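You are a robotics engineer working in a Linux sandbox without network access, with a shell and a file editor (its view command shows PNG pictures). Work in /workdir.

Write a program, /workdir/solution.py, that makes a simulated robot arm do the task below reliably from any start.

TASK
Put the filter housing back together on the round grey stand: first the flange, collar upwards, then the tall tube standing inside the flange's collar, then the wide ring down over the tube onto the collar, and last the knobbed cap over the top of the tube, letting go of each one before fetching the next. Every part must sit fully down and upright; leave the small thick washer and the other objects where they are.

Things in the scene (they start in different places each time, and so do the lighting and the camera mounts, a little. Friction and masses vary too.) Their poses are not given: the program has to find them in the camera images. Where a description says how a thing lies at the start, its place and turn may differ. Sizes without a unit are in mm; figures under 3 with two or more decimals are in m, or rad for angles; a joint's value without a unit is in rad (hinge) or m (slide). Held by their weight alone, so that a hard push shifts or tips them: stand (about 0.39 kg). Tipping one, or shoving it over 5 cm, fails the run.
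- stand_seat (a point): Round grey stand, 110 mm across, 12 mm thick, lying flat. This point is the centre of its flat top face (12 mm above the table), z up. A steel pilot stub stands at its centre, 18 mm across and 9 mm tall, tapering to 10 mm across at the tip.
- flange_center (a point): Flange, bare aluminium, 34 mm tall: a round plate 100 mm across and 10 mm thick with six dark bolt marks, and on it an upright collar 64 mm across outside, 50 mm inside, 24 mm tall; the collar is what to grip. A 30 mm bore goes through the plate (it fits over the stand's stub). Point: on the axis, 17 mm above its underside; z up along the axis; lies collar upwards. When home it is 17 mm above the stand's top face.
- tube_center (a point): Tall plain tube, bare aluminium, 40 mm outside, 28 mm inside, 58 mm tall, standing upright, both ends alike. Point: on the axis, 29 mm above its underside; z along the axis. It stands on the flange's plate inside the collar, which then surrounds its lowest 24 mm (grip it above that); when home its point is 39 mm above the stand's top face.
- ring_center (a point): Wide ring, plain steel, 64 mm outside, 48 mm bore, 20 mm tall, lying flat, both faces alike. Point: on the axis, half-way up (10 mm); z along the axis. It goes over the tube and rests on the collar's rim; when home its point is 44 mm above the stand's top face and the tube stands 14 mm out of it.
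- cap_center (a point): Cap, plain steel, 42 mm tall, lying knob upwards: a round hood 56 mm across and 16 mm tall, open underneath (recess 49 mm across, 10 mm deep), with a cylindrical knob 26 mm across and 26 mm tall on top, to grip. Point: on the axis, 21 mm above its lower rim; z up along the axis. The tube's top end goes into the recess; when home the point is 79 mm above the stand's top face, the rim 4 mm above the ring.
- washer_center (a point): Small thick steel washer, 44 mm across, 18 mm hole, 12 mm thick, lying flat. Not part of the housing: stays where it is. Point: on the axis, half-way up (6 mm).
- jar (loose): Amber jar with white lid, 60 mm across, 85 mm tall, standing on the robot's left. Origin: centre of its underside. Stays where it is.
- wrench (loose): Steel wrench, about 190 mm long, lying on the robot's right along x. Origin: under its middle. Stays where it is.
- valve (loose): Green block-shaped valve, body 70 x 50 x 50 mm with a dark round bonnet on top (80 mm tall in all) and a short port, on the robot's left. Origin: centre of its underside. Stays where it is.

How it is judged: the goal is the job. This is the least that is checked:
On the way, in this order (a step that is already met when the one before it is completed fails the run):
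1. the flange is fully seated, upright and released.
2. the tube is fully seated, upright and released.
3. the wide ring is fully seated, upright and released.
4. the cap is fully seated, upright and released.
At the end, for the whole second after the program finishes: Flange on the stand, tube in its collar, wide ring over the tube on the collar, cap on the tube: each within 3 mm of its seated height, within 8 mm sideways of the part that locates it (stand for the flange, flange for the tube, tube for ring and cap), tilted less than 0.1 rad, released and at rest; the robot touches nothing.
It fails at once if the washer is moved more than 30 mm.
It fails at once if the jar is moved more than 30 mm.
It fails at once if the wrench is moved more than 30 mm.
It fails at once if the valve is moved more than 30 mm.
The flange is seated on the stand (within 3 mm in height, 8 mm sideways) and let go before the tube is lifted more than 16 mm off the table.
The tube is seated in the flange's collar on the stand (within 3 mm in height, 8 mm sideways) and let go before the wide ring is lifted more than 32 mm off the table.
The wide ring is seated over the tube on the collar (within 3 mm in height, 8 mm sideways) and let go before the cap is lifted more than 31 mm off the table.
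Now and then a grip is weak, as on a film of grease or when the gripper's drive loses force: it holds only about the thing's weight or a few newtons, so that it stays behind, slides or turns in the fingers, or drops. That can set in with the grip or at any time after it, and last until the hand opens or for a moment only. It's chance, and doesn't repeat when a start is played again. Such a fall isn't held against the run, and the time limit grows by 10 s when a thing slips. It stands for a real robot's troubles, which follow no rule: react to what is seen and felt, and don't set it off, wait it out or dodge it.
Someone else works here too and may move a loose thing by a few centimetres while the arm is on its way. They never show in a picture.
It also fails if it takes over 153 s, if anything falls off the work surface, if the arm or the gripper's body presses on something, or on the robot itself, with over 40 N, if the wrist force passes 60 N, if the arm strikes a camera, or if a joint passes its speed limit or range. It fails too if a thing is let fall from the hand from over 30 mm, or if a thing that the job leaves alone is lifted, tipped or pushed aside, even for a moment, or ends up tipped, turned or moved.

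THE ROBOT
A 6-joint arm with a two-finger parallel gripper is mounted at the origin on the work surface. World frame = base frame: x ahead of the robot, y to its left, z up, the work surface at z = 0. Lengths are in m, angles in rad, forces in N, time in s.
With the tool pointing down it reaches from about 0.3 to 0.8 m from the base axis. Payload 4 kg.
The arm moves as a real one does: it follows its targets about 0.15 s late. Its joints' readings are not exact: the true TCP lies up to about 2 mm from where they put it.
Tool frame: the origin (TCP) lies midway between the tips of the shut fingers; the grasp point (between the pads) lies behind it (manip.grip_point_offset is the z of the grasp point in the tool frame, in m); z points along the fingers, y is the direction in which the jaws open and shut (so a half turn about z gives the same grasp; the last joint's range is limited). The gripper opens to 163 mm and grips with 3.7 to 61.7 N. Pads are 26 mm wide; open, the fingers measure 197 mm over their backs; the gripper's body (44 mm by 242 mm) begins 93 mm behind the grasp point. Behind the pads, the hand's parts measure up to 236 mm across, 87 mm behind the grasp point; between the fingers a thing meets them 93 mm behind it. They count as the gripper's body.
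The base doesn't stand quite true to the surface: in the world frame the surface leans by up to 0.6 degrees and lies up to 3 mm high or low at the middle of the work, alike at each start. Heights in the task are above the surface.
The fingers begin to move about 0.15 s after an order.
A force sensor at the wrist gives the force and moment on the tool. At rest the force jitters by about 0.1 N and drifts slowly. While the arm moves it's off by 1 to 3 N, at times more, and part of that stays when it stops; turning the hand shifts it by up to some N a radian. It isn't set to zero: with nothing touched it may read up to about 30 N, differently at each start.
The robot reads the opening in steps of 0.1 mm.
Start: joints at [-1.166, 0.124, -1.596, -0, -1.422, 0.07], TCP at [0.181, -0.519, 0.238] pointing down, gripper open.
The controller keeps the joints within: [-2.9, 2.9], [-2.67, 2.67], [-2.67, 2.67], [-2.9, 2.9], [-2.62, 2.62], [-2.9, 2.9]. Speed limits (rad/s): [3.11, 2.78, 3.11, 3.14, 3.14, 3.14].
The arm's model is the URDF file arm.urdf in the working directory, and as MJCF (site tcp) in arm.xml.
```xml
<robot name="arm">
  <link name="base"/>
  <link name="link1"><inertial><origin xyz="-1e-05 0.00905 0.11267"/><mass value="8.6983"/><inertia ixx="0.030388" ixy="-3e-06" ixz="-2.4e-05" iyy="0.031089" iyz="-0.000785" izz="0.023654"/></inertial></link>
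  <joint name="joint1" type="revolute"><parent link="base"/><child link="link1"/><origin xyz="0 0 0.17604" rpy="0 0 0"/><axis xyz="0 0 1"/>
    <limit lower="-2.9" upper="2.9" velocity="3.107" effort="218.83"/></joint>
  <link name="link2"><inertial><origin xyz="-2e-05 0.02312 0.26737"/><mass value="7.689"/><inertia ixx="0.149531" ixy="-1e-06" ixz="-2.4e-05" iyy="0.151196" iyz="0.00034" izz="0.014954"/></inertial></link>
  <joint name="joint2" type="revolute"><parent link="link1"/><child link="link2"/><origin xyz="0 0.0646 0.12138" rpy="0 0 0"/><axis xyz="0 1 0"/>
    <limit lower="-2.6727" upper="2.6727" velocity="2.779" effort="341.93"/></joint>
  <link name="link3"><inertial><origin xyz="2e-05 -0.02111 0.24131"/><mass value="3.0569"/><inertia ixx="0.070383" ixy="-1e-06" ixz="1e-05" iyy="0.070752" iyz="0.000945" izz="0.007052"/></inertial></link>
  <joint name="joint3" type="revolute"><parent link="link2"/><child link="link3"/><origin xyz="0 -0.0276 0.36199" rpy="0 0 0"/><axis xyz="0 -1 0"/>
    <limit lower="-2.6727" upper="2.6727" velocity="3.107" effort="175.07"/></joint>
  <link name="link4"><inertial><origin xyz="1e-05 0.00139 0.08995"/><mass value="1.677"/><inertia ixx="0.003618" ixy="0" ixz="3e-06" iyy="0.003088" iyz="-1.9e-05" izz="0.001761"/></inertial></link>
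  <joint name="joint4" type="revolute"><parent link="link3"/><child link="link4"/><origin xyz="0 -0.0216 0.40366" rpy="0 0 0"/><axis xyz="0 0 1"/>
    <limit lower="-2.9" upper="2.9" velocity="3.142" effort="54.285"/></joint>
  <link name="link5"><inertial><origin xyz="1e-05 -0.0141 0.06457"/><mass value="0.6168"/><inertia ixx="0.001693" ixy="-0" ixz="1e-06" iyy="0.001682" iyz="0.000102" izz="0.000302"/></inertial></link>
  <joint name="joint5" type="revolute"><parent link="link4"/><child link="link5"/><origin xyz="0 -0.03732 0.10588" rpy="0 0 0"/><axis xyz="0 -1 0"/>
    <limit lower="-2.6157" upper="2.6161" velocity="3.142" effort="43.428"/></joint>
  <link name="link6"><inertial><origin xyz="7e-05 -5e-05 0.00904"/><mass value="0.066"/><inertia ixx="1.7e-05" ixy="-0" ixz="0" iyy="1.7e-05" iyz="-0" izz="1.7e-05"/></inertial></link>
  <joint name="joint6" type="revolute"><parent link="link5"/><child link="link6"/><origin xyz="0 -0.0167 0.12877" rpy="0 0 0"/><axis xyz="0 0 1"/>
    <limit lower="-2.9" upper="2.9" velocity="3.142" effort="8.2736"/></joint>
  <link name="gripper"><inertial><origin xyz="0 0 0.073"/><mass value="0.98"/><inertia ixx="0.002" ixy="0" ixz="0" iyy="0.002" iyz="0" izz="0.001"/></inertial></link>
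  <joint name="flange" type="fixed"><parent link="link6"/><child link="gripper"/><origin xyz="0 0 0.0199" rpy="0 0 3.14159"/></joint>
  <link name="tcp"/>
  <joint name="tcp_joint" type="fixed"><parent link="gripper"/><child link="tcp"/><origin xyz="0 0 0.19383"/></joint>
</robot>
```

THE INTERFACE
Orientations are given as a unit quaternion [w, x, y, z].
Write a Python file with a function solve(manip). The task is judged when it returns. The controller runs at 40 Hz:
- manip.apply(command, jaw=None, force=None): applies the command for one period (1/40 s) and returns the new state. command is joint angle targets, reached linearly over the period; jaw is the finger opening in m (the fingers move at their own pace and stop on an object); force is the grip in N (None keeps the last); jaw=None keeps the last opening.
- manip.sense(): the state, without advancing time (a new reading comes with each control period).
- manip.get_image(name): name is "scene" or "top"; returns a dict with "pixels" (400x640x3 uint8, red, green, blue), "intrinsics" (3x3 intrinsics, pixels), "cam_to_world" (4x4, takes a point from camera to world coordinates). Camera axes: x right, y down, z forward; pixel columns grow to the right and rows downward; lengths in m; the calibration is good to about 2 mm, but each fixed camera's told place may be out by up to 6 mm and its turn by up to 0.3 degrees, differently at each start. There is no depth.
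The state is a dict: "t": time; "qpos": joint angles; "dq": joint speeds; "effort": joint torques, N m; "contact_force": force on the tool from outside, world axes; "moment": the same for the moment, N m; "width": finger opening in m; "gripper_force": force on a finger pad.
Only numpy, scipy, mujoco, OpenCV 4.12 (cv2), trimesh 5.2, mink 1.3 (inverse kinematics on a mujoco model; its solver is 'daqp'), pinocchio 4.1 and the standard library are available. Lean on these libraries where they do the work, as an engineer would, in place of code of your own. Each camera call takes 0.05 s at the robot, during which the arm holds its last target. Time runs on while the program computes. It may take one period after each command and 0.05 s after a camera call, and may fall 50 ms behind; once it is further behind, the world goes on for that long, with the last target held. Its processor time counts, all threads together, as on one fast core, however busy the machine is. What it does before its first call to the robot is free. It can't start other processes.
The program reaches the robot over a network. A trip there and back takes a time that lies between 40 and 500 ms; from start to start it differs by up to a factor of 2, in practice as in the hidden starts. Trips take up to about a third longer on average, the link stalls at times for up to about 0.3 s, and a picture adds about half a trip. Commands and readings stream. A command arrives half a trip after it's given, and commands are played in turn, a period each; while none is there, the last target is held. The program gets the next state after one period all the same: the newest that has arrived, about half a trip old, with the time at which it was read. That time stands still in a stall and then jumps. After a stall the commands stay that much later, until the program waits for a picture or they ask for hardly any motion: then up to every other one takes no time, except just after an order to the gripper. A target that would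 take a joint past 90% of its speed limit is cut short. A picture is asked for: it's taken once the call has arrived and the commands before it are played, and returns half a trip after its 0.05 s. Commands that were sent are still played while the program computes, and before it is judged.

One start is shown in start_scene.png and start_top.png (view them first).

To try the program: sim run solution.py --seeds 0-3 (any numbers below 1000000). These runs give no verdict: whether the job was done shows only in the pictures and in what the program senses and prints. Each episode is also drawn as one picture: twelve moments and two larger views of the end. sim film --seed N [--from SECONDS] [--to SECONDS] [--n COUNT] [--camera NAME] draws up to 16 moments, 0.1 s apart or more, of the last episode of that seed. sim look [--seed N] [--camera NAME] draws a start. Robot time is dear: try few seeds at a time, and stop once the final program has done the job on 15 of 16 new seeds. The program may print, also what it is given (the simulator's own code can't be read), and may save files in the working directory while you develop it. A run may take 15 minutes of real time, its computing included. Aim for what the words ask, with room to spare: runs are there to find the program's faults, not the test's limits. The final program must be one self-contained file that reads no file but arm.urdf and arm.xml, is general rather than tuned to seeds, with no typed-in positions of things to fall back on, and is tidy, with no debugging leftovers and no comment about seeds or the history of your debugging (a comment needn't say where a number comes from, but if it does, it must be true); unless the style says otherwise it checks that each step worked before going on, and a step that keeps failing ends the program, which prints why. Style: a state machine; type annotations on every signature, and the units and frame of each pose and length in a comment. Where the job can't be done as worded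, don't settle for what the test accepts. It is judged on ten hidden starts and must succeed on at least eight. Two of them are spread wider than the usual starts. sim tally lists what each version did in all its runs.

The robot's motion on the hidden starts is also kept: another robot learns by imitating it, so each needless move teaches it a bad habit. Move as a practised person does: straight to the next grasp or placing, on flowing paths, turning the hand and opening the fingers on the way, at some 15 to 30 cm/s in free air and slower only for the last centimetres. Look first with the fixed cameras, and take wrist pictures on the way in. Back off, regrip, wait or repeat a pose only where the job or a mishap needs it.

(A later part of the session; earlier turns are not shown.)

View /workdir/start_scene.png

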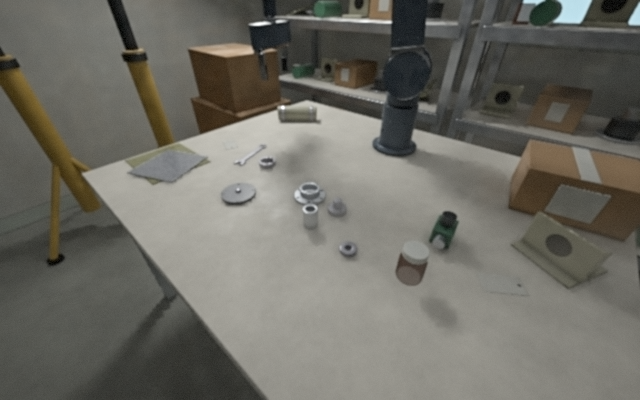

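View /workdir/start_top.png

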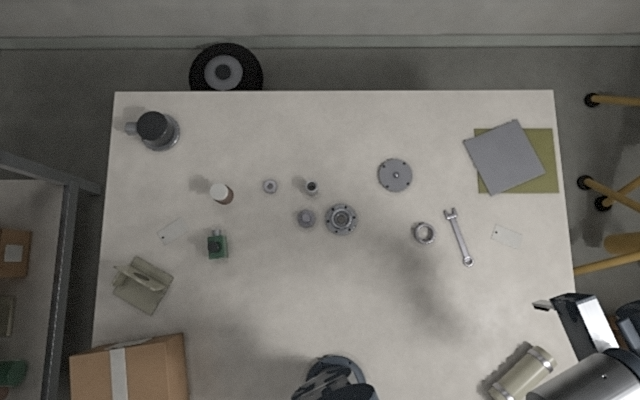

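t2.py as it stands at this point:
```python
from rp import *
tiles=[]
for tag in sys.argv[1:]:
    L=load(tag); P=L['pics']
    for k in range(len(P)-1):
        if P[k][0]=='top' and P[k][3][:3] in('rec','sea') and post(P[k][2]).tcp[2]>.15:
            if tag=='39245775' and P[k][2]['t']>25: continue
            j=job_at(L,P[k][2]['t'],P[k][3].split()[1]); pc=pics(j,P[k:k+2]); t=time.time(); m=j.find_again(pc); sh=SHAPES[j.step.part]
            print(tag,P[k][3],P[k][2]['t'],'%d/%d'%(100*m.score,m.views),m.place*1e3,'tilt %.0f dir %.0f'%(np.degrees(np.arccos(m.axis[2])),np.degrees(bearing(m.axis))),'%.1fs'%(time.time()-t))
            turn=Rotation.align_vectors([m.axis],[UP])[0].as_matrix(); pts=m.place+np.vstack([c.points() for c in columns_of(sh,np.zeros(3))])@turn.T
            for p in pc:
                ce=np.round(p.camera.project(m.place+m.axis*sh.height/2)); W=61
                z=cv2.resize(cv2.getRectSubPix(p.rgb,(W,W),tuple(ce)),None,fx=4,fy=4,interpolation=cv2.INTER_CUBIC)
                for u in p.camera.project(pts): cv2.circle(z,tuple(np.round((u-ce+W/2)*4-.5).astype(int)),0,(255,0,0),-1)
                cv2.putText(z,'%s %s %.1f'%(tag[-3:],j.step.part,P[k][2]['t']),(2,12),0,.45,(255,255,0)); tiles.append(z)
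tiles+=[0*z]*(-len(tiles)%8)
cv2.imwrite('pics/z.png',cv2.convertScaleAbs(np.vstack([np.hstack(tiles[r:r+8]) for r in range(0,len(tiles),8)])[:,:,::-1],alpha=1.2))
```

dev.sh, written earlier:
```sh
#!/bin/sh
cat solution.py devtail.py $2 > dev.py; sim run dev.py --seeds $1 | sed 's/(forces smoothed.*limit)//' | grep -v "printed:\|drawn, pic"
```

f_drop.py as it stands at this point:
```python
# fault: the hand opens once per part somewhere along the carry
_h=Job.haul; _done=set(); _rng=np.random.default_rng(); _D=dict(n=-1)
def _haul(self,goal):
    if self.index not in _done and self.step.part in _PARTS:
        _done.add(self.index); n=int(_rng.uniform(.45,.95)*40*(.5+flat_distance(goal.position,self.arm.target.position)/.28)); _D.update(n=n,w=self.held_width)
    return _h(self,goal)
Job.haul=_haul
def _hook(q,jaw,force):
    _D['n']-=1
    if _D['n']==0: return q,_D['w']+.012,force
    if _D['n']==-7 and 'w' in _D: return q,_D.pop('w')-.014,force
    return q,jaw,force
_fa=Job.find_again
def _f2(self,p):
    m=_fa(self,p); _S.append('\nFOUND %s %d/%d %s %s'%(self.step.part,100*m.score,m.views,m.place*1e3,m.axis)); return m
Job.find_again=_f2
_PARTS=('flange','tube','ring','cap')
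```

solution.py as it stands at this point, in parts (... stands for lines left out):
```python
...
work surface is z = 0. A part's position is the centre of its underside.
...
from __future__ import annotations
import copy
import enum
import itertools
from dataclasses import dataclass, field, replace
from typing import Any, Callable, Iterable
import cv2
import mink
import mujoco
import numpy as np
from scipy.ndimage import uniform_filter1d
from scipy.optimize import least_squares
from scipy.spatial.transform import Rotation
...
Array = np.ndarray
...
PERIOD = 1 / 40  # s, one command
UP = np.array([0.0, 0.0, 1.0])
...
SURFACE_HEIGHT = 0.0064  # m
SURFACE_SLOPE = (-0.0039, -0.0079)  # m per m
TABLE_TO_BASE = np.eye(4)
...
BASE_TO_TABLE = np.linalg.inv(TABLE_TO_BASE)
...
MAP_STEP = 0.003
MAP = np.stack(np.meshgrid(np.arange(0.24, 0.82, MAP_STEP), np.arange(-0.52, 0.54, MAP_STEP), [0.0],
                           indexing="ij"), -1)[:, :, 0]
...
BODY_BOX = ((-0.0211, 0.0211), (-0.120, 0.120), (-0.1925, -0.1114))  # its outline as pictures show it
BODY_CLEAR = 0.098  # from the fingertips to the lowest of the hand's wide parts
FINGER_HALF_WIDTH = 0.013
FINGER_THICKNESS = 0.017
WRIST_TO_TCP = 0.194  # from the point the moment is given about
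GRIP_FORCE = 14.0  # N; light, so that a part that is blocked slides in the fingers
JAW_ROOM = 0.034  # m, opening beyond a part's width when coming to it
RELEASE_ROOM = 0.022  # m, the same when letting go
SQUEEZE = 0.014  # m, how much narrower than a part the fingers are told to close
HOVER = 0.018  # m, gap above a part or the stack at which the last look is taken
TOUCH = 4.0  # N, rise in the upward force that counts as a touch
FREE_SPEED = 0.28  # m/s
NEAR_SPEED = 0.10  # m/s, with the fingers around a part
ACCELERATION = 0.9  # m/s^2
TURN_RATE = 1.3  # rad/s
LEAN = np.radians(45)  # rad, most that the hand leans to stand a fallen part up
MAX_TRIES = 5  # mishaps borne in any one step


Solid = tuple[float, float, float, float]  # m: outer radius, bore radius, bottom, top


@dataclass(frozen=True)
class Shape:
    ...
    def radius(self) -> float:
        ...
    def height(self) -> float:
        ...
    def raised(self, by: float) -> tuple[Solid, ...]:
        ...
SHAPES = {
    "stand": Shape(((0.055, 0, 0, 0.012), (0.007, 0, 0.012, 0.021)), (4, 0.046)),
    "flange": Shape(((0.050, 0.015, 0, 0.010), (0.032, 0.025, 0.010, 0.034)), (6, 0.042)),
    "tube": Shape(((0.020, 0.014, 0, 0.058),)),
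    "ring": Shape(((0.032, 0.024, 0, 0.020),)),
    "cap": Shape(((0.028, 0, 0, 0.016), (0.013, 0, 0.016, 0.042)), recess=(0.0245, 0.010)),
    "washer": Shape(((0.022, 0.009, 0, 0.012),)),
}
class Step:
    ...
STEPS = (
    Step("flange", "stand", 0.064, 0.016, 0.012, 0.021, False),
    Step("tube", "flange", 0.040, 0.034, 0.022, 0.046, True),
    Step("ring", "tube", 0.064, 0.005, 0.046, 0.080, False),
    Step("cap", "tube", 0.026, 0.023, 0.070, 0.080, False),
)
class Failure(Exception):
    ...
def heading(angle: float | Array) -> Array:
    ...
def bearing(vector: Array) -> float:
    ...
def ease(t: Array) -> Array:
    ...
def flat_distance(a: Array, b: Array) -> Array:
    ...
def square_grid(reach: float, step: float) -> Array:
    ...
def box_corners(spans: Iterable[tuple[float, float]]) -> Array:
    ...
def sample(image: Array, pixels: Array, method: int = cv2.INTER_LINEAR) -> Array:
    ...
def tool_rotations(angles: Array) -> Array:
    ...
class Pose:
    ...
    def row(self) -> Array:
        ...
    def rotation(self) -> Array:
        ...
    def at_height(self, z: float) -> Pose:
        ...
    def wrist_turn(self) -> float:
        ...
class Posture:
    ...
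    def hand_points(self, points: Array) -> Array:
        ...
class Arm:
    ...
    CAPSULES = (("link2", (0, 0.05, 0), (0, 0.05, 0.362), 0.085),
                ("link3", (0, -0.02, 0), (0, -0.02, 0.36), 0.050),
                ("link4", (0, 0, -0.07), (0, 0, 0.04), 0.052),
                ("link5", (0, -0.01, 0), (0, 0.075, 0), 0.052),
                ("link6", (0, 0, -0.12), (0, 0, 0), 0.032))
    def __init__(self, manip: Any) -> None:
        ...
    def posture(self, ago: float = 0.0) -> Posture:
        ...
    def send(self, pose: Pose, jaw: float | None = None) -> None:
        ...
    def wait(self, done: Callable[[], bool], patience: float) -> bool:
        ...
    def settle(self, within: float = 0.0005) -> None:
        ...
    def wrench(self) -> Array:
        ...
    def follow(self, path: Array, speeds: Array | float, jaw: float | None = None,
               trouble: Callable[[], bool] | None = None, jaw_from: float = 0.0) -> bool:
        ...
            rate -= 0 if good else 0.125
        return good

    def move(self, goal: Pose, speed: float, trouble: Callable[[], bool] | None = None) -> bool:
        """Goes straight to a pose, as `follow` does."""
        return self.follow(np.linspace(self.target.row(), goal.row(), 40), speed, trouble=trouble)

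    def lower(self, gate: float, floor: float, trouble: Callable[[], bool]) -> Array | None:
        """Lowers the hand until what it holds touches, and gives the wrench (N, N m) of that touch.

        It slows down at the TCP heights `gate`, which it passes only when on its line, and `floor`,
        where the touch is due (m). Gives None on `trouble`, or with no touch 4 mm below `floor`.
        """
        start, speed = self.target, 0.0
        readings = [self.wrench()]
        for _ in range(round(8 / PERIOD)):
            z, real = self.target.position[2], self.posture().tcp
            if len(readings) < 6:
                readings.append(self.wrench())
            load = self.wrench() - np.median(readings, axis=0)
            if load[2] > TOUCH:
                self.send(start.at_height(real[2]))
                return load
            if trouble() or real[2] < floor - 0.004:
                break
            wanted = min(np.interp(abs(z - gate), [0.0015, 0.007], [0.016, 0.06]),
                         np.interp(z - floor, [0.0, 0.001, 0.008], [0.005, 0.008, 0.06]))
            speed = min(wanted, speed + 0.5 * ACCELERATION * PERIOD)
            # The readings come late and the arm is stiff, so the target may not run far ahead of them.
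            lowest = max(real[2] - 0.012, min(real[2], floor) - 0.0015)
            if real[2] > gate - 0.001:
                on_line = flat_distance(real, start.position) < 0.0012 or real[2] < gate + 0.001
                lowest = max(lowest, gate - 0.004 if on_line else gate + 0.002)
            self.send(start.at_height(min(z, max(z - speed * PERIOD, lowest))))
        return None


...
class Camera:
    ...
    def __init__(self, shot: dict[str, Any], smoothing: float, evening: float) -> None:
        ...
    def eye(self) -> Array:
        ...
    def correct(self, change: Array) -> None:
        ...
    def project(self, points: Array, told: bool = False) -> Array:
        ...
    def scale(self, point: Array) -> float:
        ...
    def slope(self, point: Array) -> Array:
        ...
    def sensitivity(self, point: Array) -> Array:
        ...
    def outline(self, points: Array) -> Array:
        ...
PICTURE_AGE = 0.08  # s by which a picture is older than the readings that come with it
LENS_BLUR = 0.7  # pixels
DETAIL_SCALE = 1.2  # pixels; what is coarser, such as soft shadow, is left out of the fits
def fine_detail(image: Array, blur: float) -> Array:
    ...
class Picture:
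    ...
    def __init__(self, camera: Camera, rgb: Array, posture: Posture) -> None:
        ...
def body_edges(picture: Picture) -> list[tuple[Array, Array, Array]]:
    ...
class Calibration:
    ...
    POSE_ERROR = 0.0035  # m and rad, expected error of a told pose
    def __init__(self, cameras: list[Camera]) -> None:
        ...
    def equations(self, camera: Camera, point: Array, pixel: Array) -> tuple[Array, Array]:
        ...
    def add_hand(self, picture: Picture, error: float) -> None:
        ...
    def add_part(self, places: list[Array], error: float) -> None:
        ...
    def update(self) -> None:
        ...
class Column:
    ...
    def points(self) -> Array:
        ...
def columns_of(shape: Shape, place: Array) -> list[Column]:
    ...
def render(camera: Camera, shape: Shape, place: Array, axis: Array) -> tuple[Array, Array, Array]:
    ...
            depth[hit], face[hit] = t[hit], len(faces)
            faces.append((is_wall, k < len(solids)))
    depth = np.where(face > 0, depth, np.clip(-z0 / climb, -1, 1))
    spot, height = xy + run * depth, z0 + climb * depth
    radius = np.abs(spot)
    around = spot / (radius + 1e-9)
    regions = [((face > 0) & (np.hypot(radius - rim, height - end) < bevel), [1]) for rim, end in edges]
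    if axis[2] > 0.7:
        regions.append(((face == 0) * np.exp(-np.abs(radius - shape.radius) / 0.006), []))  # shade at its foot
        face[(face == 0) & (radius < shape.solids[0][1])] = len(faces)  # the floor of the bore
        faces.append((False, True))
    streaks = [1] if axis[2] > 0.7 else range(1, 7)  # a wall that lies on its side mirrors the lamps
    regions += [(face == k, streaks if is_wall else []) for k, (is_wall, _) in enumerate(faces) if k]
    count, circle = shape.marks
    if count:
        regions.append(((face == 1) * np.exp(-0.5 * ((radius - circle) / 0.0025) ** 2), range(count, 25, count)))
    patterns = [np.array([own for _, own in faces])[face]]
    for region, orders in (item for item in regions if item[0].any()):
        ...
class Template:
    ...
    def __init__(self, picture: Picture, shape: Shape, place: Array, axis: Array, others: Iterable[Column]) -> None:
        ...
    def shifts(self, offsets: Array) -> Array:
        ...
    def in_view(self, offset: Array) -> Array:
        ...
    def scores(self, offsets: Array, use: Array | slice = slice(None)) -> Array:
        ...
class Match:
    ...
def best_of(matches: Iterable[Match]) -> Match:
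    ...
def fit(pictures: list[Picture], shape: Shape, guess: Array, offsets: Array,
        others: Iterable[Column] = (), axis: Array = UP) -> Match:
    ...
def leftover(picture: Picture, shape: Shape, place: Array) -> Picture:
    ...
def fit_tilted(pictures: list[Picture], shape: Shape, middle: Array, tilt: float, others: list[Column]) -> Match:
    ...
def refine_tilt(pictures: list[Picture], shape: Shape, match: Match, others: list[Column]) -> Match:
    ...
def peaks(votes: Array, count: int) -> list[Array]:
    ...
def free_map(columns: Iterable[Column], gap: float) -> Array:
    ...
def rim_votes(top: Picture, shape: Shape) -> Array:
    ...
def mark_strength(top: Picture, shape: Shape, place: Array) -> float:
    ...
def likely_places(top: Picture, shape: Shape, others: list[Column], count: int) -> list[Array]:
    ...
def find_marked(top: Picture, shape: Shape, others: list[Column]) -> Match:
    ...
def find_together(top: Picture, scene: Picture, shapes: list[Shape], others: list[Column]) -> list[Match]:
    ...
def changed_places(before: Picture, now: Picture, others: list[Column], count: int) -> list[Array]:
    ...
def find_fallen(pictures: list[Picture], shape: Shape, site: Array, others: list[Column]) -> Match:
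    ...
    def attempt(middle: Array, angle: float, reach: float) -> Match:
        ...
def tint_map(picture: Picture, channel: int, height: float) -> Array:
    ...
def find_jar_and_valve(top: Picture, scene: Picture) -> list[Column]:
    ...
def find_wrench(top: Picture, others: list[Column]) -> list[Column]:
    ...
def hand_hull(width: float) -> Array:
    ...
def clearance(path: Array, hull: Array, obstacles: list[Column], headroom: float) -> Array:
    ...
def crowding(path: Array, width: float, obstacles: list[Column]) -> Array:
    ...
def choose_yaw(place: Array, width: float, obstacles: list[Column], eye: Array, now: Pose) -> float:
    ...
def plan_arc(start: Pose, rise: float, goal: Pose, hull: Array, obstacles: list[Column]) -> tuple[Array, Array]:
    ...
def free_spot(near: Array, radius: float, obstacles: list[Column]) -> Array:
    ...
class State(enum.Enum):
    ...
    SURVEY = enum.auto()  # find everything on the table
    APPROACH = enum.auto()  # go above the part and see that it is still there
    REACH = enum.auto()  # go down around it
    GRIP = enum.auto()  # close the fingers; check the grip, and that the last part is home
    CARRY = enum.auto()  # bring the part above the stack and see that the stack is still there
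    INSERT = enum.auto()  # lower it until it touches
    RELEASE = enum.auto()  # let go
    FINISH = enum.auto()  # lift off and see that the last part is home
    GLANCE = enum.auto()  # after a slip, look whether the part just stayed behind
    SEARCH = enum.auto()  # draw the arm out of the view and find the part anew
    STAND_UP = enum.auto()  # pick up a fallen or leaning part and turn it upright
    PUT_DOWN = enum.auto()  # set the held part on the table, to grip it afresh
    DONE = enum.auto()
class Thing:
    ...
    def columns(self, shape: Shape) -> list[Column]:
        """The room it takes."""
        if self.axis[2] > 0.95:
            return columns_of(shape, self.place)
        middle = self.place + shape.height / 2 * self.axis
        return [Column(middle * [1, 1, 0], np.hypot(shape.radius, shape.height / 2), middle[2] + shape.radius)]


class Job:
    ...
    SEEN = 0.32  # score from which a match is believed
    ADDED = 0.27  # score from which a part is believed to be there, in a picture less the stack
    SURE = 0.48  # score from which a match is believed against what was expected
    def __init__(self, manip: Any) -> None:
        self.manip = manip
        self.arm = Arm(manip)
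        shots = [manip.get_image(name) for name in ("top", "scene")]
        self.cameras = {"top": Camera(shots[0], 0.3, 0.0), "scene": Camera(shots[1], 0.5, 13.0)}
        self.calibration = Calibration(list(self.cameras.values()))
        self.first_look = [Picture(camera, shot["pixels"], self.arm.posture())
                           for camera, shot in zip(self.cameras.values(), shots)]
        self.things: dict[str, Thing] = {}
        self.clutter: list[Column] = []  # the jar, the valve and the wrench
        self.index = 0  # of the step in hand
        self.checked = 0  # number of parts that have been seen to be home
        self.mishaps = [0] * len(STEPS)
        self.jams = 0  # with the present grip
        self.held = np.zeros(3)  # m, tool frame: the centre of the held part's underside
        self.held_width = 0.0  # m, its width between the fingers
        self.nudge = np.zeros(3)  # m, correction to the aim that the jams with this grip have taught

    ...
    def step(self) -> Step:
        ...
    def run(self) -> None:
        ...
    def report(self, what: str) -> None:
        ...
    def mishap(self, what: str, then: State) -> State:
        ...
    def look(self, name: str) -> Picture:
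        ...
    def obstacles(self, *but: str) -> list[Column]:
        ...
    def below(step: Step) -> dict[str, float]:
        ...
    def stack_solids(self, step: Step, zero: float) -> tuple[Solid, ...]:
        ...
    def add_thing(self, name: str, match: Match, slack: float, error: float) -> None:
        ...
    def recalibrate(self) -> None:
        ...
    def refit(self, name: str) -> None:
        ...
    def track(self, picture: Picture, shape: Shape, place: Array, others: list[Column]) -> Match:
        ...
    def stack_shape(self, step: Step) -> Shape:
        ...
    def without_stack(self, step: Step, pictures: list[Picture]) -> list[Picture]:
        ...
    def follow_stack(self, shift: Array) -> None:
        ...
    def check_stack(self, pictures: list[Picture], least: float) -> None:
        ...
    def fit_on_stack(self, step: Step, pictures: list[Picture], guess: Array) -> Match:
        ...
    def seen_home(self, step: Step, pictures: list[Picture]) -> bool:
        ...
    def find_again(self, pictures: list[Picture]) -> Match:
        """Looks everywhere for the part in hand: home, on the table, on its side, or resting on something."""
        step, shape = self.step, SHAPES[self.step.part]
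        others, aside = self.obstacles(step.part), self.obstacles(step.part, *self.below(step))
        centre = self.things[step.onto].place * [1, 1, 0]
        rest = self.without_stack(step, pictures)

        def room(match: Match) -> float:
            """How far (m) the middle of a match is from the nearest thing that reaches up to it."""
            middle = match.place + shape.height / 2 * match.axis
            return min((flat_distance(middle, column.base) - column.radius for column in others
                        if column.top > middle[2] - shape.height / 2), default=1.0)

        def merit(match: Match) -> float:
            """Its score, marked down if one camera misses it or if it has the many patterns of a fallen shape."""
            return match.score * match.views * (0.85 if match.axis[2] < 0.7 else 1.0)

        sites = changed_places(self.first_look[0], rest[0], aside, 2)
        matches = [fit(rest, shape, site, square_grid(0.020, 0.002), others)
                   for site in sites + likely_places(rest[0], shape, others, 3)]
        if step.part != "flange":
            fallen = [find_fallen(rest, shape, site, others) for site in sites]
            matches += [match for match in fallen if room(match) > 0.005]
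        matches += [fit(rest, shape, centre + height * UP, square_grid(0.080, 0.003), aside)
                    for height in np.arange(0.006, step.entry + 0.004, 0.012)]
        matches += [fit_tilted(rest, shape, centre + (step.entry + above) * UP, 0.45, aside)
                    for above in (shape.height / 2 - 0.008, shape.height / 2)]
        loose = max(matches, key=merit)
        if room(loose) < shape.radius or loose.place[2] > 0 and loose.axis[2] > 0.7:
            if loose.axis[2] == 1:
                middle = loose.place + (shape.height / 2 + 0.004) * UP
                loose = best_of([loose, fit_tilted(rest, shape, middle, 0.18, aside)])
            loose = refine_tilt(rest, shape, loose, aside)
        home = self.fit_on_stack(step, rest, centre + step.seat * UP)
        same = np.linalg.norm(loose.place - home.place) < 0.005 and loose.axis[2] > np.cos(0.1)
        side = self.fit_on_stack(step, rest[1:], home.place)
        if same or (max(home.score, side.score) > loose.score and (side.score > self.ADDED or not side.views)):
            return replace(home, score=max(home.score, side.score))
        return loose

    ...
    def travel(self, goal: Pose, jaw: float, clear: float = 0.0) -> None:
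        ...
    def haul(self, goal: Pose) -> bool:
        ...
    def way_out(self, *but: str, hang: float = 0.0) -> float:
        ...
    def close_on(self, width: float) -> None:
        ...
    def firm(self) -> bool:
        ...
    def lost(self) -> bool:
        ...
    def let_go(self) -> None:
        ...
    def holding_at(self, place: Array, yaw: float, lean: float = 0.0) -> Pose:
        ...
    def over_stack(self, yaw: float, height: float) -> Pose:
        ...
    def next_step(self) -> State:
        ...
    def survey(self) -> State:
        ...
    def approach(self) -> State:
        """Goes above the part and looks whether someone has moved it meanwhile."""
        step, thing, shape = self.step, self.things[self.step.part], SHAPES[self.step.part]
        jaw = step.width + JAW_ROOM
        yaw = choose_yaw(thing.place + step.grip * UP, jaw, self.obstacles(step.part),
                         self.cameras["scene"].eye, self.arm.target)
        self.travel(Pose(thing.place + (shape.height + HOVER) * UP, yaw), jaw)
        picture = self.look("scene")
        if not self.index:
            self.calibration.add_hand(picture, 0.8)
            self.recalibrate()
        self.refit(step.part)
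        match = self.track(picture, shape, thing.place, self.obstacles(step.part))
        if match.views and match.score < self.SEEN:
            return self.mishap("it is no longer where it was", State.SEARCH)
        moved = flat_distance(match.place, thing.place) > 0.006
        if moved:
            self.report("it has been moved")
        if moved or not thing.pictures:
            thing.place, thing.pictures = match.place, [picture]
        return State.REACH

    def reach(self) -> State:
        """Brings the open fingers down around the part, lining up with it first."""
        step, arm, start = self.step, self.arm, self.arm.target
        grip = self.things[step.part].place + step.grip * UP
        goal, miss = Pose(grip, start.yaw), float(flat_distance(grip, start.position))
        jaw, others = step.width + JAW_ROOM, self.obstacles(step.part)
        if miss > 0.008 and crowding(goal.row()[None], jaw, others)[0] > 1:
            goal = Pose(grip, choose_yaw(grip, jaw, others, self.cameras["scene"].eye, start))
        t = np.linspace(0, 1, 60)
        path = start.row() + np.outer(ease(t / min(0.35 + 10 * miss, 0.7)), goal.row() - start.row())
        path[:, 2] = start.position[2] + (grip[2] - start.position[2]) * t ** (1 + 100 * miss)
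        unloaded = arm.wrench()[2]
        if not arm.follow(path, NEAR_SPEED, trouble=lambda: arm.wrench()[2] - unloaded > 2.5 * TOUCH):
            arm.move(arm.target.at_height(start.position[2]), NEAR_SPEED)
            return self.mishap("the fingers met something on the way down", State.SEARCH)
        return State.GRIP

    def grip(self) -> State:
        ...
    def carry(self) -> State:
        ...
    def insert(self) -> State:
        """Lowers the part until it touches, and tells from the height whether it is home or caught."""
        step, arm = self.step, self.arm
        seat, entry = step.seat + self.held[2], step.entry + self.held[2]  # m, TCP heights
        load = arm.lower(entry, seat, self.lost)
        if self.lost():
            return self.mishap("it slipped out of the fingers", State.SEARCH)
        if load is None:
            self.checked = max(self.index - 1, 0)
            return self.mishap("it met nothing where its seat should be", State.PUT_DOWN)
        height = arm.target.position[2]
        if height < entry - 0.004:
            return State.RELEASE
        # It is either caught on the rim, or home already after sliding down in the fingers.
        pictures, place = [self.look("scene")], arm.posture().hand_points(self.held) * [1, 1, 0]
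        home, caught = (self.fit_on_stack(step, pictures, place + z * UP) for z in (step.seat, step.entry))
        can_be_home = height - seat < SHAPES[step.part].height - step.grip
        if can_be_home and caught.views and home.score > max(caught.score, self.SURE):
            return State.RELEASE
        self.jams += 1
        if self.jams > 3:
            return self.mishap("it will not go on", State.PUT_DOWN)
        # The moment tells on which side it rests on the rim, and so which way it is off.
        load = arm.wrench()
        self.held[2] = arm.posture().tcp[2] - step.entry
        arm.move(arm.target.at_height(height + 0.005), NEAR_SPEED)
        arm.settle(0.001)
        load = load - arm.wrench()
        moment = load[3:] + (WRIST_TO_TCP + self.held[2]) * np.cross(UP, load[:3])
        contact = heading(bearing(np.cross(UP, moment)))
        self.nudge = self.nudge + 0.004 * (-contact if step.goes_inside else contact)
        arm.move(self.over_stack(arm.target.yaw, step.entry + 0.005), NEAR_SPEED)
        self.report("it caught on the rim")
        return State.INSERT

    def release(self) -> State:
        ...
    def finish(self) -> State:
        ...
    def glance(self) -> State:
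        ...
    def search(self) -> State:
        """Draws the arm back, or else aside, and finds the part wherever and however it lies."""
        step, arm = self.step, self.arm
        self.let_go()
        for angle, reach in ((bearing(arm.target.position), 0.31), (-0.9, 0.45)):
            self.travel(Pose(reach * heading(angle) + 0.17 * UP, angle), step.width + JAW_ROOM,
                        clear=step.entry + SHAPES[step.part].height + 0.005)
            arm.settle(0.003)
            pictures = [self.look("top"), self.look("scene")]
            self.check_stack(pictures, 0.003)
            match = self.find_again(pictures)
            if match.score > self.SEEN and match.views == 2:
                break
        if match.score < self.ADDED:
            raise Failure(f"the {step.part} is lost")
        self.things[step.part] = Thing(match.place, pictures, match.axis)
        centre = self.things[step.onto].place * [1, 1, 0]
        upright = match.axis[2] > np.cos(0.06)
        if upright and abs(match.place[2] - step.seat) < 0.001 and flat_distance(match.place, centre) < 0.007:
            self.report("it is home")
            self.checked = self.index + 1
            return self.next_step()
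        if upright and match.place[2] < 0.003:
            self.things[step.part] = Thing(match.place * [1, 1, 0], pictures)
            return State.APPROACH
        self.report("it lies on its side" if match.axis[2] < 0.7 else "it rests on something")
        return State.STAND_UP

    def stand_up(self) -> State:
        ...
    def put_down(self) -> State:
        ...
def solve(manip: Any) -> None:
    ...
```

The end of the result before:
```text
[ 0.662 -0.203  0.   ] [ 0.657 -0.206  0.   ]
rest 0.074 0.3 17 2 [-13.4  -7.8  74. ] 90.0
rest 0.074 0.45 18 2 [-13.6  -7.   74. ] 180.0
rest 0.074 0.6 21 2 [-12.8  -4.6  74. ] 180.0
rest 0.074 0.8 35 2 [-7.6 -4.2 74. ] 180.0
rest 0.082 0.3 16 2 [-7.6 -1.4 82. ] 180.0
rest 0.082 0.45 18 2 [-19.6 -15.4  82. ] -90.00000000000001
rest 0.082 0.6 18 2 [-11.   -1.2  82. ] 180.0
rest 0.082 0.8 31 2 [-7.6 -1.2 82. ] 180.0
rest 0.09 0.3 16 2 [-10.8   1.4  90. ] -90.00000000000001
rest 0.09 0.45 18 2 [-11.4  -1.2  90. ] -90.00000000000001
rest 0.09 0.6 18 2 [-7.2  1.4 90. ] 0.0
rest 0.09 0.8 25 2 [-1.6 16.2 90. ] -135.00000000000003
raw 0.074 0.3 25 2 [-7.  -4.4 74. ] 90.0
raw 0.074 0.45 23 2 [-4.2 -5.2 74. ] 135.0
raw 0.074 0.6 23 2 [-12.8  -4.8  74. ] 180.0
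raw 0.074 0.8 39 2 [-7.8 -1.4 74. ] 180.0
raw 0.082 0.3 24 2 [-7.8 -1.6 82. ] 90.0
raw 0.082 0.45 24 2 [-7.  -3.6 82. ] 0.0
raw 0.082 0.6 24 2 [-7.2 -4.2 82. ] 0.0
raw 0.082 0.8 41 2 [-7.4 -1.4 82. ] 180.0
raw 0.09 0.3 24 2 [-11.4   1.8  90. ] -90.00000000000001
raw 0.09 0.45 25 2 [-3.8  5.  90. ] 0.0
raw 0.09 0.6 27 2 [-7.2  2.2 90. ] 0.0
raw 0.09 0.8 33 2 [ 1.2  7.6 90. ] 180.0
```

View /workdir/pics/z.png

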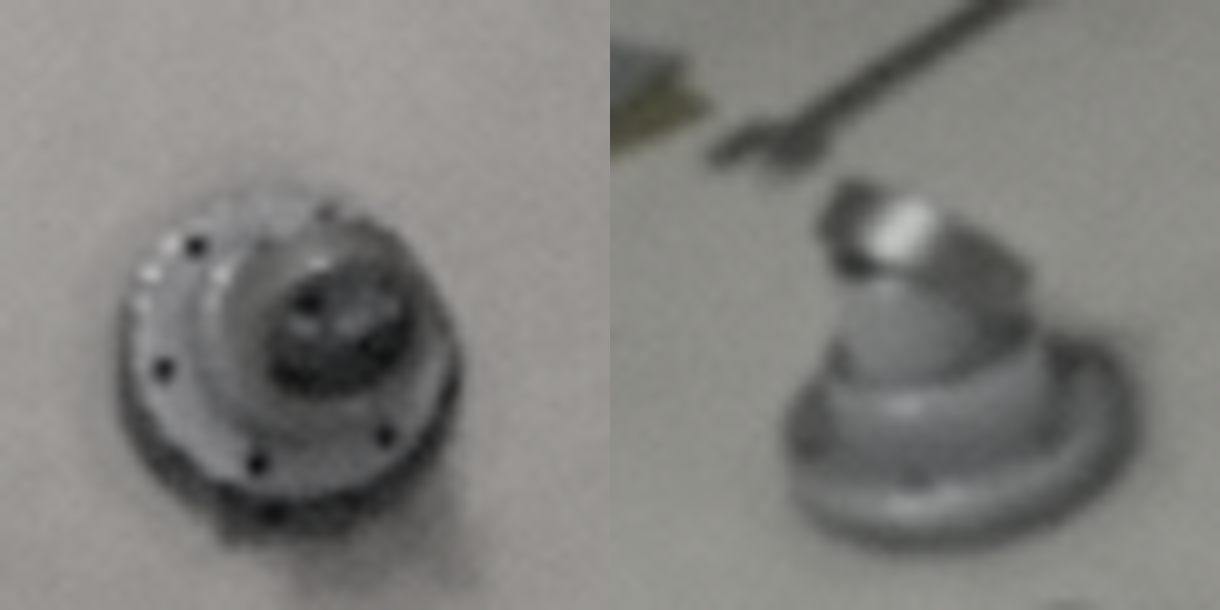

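```bash
cd /workdir; python - <<'E'
s=open('solution.py').read()
def cut(a,b,new):
    global s
    i=s.index(a); j=s.index(b,i) if b else len(s); s=s[:i]+new+s[j:]
def rep(a,b):
    global s
    assert a in s,a
    s=s.replace(a,b)
rep("    streaks = [1] if axis[2] > 0.7 else range(1, 7)  # a wall that lies on its side mirrors the lamps","    streaks = [1] if axis[2] > STANDING else range(1, 7)  # a sloping wall mirrors the lamps")
rep("    if axis[2] > 0.7:\n        regions.append","    if axis[2] > STANDING:\n        regions.append")
rep("if self.axis[2] > 0.95:","if self.axis[2] > STANDING:")
rep("MAX_TRIES = 5","STANDING = np.cos(0.3)  # a part whose unit axis points up by more than this is about upright\nFALLEN = np.cos(1.0)  # and one whose axis points up by less than this lies on its side\nMAX_TRIES = 5")
rep("(0.85 if match.axis[2] < 0.7 else 1.0)","(1.0 if match.axis[2] > STANDING else 0.85)")
rep("if it has the many patterns of a fallen shape","if it has a tipped shape's many patterns")
rep('''        matches += [fit_tilted(rest, shape, centre + (step.entry + above) * UP, 0.45, aside)
                    for above in (shape.height / 2 - 0.008, shape.height / 2)]''','''        matches += [fit_tilted(rest, shape, centre + (step.entry + shape.height / 2 - sunk) * UP, tilt, aside)
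                    for sunk, tilt in ((0.002, 0.35), (0.012, 0.7))]''')
rep("or loose.place[2] > 0 and loose.axis[2] > 0.7:","or (loose.place[2] > 0 and loose.axis[2] > FALLEN):")
rep("if room(match) > 0.005]","if room(match) > 0.005 and match.views == 2]")
s=s.replace("axis[2] < 0.7","axis[2] < FALLEN")
# lower() only says whether it touched
rep("trouble: Callable[[], bool]) -> Array | None:\n        \"\"\"Lowers the hand until what it holds touches, and gives the wrench (N, N m) of that touch.","trouble: Callable[[], bool]) -> bool:\n        \"\"\"Lowers the hand until what it holds touches.")
rep("Gives None on `trouble`","Returns False on `trouble`")
rep('''        readings = [self.wrench()]
''','''        readings = []  # N, the first ones serve as the sensor's zero
''')
rep('''                readings.append(self.wrench())
            load = self.wrench() - np.median(readings, axis=0)
            if load[2] > TOUCH:
                self.send(start.at_height(real[2]))
                return load''','''                readings.append(self.wrench()[2])
            if self.wrench()[2] - np.median(readings) > TOUCH:
                self.send(start.at_height(real[2]))
                return True''')
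rep("lowest))))\n        return None","lowest))))\n        return False")
cut("        load = arm.lower(entry, seat, self.lost)","        self.jams += 1",'''        touched = arm.lower(entry, seat, self.lost)
        if self.lost():
            return self.mishap("it slipped out of the fingers", State.SEARCH)
        height = arm.target.position[2]
        # It touches early, yet is home, if it has slid down in the fingers.
        can_be_home = height - seat < SHAPES[step.part].height - step.grip
        can_be_caught = height > entry - 0.004
        if touched and can_be_home and not can_be_caught:
            return State.RELEASE
        pictures, place = [self.look("scene")], arm.posture().hand_points(self.held) * [1, 1, 0]
        home, caught = (self.fit_on_stack(step, pictures, place + z * UP) for z in (step.seat, step.entry))
        if can_be_home and (caught.views or not touched) and home.score > max(caught.score, self.SURE):
            return State.RELEASE
        if not can_be_caught:
            return self.mishap("it does not come to rest on its seat", State.PUT_DOWN)
''')
rep("        self.jams = 0  # with","        self.in_sight = False  # whether the last look from above the part showed it\n        self.jams = 0  # with")
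rep("        moved = flat_distance(match.place","        self.in_sight = match.views > 0\n        moved = flat_distance(match.place")
rep("if moved or not thing.pictures:","if moved or (self.in_sight and not thing.pictures):")
rep("        if not arm.follow(path, NEAR_SPEED, trouble=lambda: arm.wrench()[2] - unloaded > 2.5 * TOUCH):","        speed = NEAR_SPEED if self.in_sight else NEAR_SPEED / 5\n        if not arm.follow(path, speed, trouble=lambda: arm.wrench()[2] - unloaded > 2 * TOUCH):")
open('solution.py','w').write(s)
E
cat > f_cock.py <<'E'
# fault: ring and cap are dropped 8-14 mm off the axis, just over the tube
_i=Job.insert; _done=set(); _rng=np.random.default_rng()
def _ins(self):
    if self.index>=2 and self.index not in _done:
        _done.add(self.index); a=self.arm
        a.move(Pose(a.target.position+_rng.uniform(.008,.013)*heading(_rng.uniform(0,6.28))-.008*UP,a.target.yaw),.1); a.settle(.001)
        a.send(a.target,jaw=self.held_width+.03); a.wait(lambda:False,.7)
        return self.mishap('FORCED DROP',State.SEARCH)
    return _i(self)
Job.insert=_ins
_fa=Job.find_again
def _f2(self,p):
    m=_fa(self,p); _S.append('\nFOUND %s %d/%d %s %s'%(self.step.part,100*m.score,m.views,m.place*1e3,m.axis)); return m
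Job.find_again=_f2
E
export OPENBLAS_NUM_THREADS=1; python t2.py 35723600 39739225 | cut -c1-110; ./dev.sh 11-13 f_cock.py | tee out.txt; python t2.py $(grep ' log ' out.txt | awk '{print $2}') 35723600
```

View /workdir/pics/z.png

```text
35723600 search flange 9.85 50/2 [ 656.46  -206.556   12.   ] tilt 0 dir 0 2.4s
35723600 search tube 19.7917 66/2 [ 682.607 -127.454   20.   ] tilt 90 dir 142 1.3s
35723600 search ring 44.0917 34/2 [ 662.038 -208.067   66.896] tilt 45 dir 171 2.2s
35723600 search ring 47.85 36/2 [ 660.324 -207.667   66.426] tilt 41 dir 171 2.0s
35723600 search ring 58.3917 35/2 [ 678.941 -226.812   32.   ] tilt 90 dir -15 2.0s
39739225 search flange 9.6083 57/2 [570.224 128.491   9.384] tilt 12 dir -99 2.7s
39739225 search tube 32.5167 59/2 [611.946  71.193  20.   ] tilt 90 dir 52 1.5s
39739225 search ring 53.3583 35/2 [594.6  43.4   0. ] tilt 0 dir 0 1.7s
39739225 search ring 61.6167 37/2 [586.6 110.8   0. ] tilt 0 dir 0 2.0s
39739225 search cap 77.125 71/2 [621.895  14.647  32.249] tilt 120 dir 120 2.5s
seed 11: ran (84.42 s, 13.46 s of it while the program computed)
  peaks : {'wrist_N': 13.88, 'joint_speed': 0.56}
    26.3 s, ring: FORCED DROP
    27.9 s, ring: it rests on something
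    52.3 s, cap: FORCED DROP
    54.2 s, cap: it rests on something
    66.8 s, cap: it has been moved
    71.8 s, cap: it is not to be seen on the stack
    79.6 s, cap: it is home
    The housing is together.
    app 63/1 d1.4 | car 65/1 d1.4 | z0.2 x-0.6 | app 70/1 d1.7 | HOME fl 43/1 d1.1 | HOME fl 67/2 d1.6 | car 62/1 d1.2 | z0.1 x1.4 | app 74/1 d1.0 | HOME tu 45/1 d2.1 | HOME tu 59/2 d1.6 | car 64/1 d0.9 | HOME ri 19/2 d3.5 | HOME ri 21/1 d3.4 | 
    FOUND ring 43/2 [319.2 323.   67.5] [-0.6 -0.2  0.7] | app 74/1 d2.3 | car 66/1 d1.2 | z0.1 x-0.1 | app 66/1 d1.6 | HOME ri 46/1 d1.8 | HOME ri 50/2 d2.6 | car 62/1 d1.4 | HOME ca 18/2 d5.4 | HOME ca 30/1 d1.4 | 
    FOUND cap 37/2 [314.9 317.2  76.9] [-0.6  0.   0.8] | app 75/1 d11.0 | car 62/1 d1.5 | z0.1 x-0.3 | HOME ca 25/1 d1.0 | HOME ca 20/2 d2.1 | HOME ca 20/1 d2.5 | 
    FOUND cap 28/2 [ 755.  -459.4    0. ] [0. 0. 1.] | HOME ca 31/2 d1.2 | HOME ca 38/1 d0.6 | 
    FOUND cap 38/2 [326.5 324.2  70. ] [0. 0. 1.]
    log 36754907
seed 12: ran (50.41 s, 5.48 s of it while the program computed)
  peaks : {'wrist_N': 12.58, 'joint_speed': 0.61}
    20.9 s, ring: FORCED DROP
    22.7 s, ring: it rests on something
    44.9 s, cap: FORCED DROP
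    46.7 s, cap: it is home
    The housing is together.
    app 63/1 d0.8 | car 69/1 d1.8 | z-0.0 x-1.0 | app 55/1 d2.5 | HOME fl 43/1 d3.0 | HOME fl 72/2 d0.7 | car 71/1 d1.9 | z-0.1 x0.4 | app 66/1 d2.9 | HOME tu 36/1 d2.4 | HOME tu 71/2 d1.2 | car 72/1 d2.6 | HOME ri 14/2 d4.1 | HOME ri 18/1 d4.4 | 
    FOUND ring 35/2 [494.2  57.6  71.3] [-0.7 -0.4  0.7] | app 62/1 d3.3 | car 72/1 d2.5 | z-0.0 x-0.4 | app 52/1 d0.6 | HOME ri 0/0 d0.0 | HOME ri 58/1 d2.0 | car 71/1 d2.1 | HOME ca 37/2 d4.1 | HOME ca 45/1 d2.0 | 
    FOUND cap 45/2 [492.4  52.4  70. ] [0. 0. 1.]
    log 38007804
seed 13: ran (46.78 s, 9.84 s of it while the program computed)
  peaks : {'wrist_N': 24.92, 'joint_speed': 0.54}; upsets: ['flange was moved 32 mm at 3.9 s']
    5.0 s, flange: it has been moved
    21.2 s, ring: FORCED DROP
    28.2 s, ring: it rests on something
    36.3 s, ring: the fingers missed it
    Stopped: the ring is lost
    app 64/1 d32.8 | car 67/1 d1.4 | z-0.1 x-2.2 | app 55/1 d1.2 | HOME fl 34/1 d1.3 | HOME fl 69/2 d1.2 | car 68/1 d1.4 | z4.5 x1.9 | app 54/1 d0.8 | HOME tu 43/1 d1.2 | HOME tu 69/2 d1.4 | car 71/1 d1.6 | HOME ri 19/2 d4.1 | HOME ri 22/1 d5.4 | 
    FOUND ring 28/2 [603.1  -5.9  76.7] [0.3 0.1 0.9] | HOME ri 19/2 d3.9 | HOME ri 22/1 d5.2 | 
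    FOUND ring 27/2 [587.5 -15.8  73.4] [-0.5 -0.5  0.8] | HOME ri 16/2 d2.3 | HOME ri 20/1 d4.6 | 
    FOUND ring 23/2 [587.2 -25.2  70.2] [-0.4 -0.5  0.8] | HOME ri 17/2 d2.4 | HOME ri 22/1 d1.4 | 
    FOUND ring 26/2 [592.7 -16.9  65.6] [-0.5  0.1  0.8]
    log 39485242
3 run
36754907 search ring 27.7917 43/2 [319.166 323.023  67.52 ] tilt 42 dir -166 2.0s
36754907 search cap 54.0583 37/2 [314.853 317.228  76.938] tilt 40 dir 180 3.4s
36754907 search cap 73.1833 28/2 [ 755.  -459.4    0. ] tilt 0 dir 0 3.1s
36754907 search cap 79.4333 38/2 [326.524 324.228  70.   ] tilt 0 dir 0 3.7s
38007804 search ring 22.55 35/2 [494.217  57.56   71.346] tilt 48 dir -152 2.3s
38007804 search cap 46.5583 45/2 [492.447  52.418  70.   ] tilt 0 dir 0 2.5s
39485242 search ring 23.5333 28/2 [603.123  -5.904  76.698] tilt 22 dir 21 2.1s
39485242 search ring 28.075 27/2 [587.508 -15.838  73.352] tilt 40 dir -135 2.1s
39485242 search ring 38.3583 23/2 [587.237 -25.238  70.197] tilt 39 dir -133 2.2s
39485242 search ring 42.8167 26/2 [592.675 -16.861  65.602] tilt 33 dir 169 2.3s
35723600 search flange 9.85 50/2 [ 656.46  -206.556   12.   ] tilt 0 dir 0 2.4s
35723600 search tube 19.7917 66/2 [ 682.607 -127.454   20.   ] tilt 90 dir 142 1.3s
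35723600 search ring 44.0917 34/2 [ 662.038 -208.067   66.896] tilt 45 dir 171 2.2s
35723600 search ring 47.85 36/2 [ 660.324 -207.667   66.426] tilt 41 dir 171 2.2s
35723600 search ring 58.3917 35/2 [ 678.941 -226.812   32.   ] tilt 90 dir -15 2.3s
```

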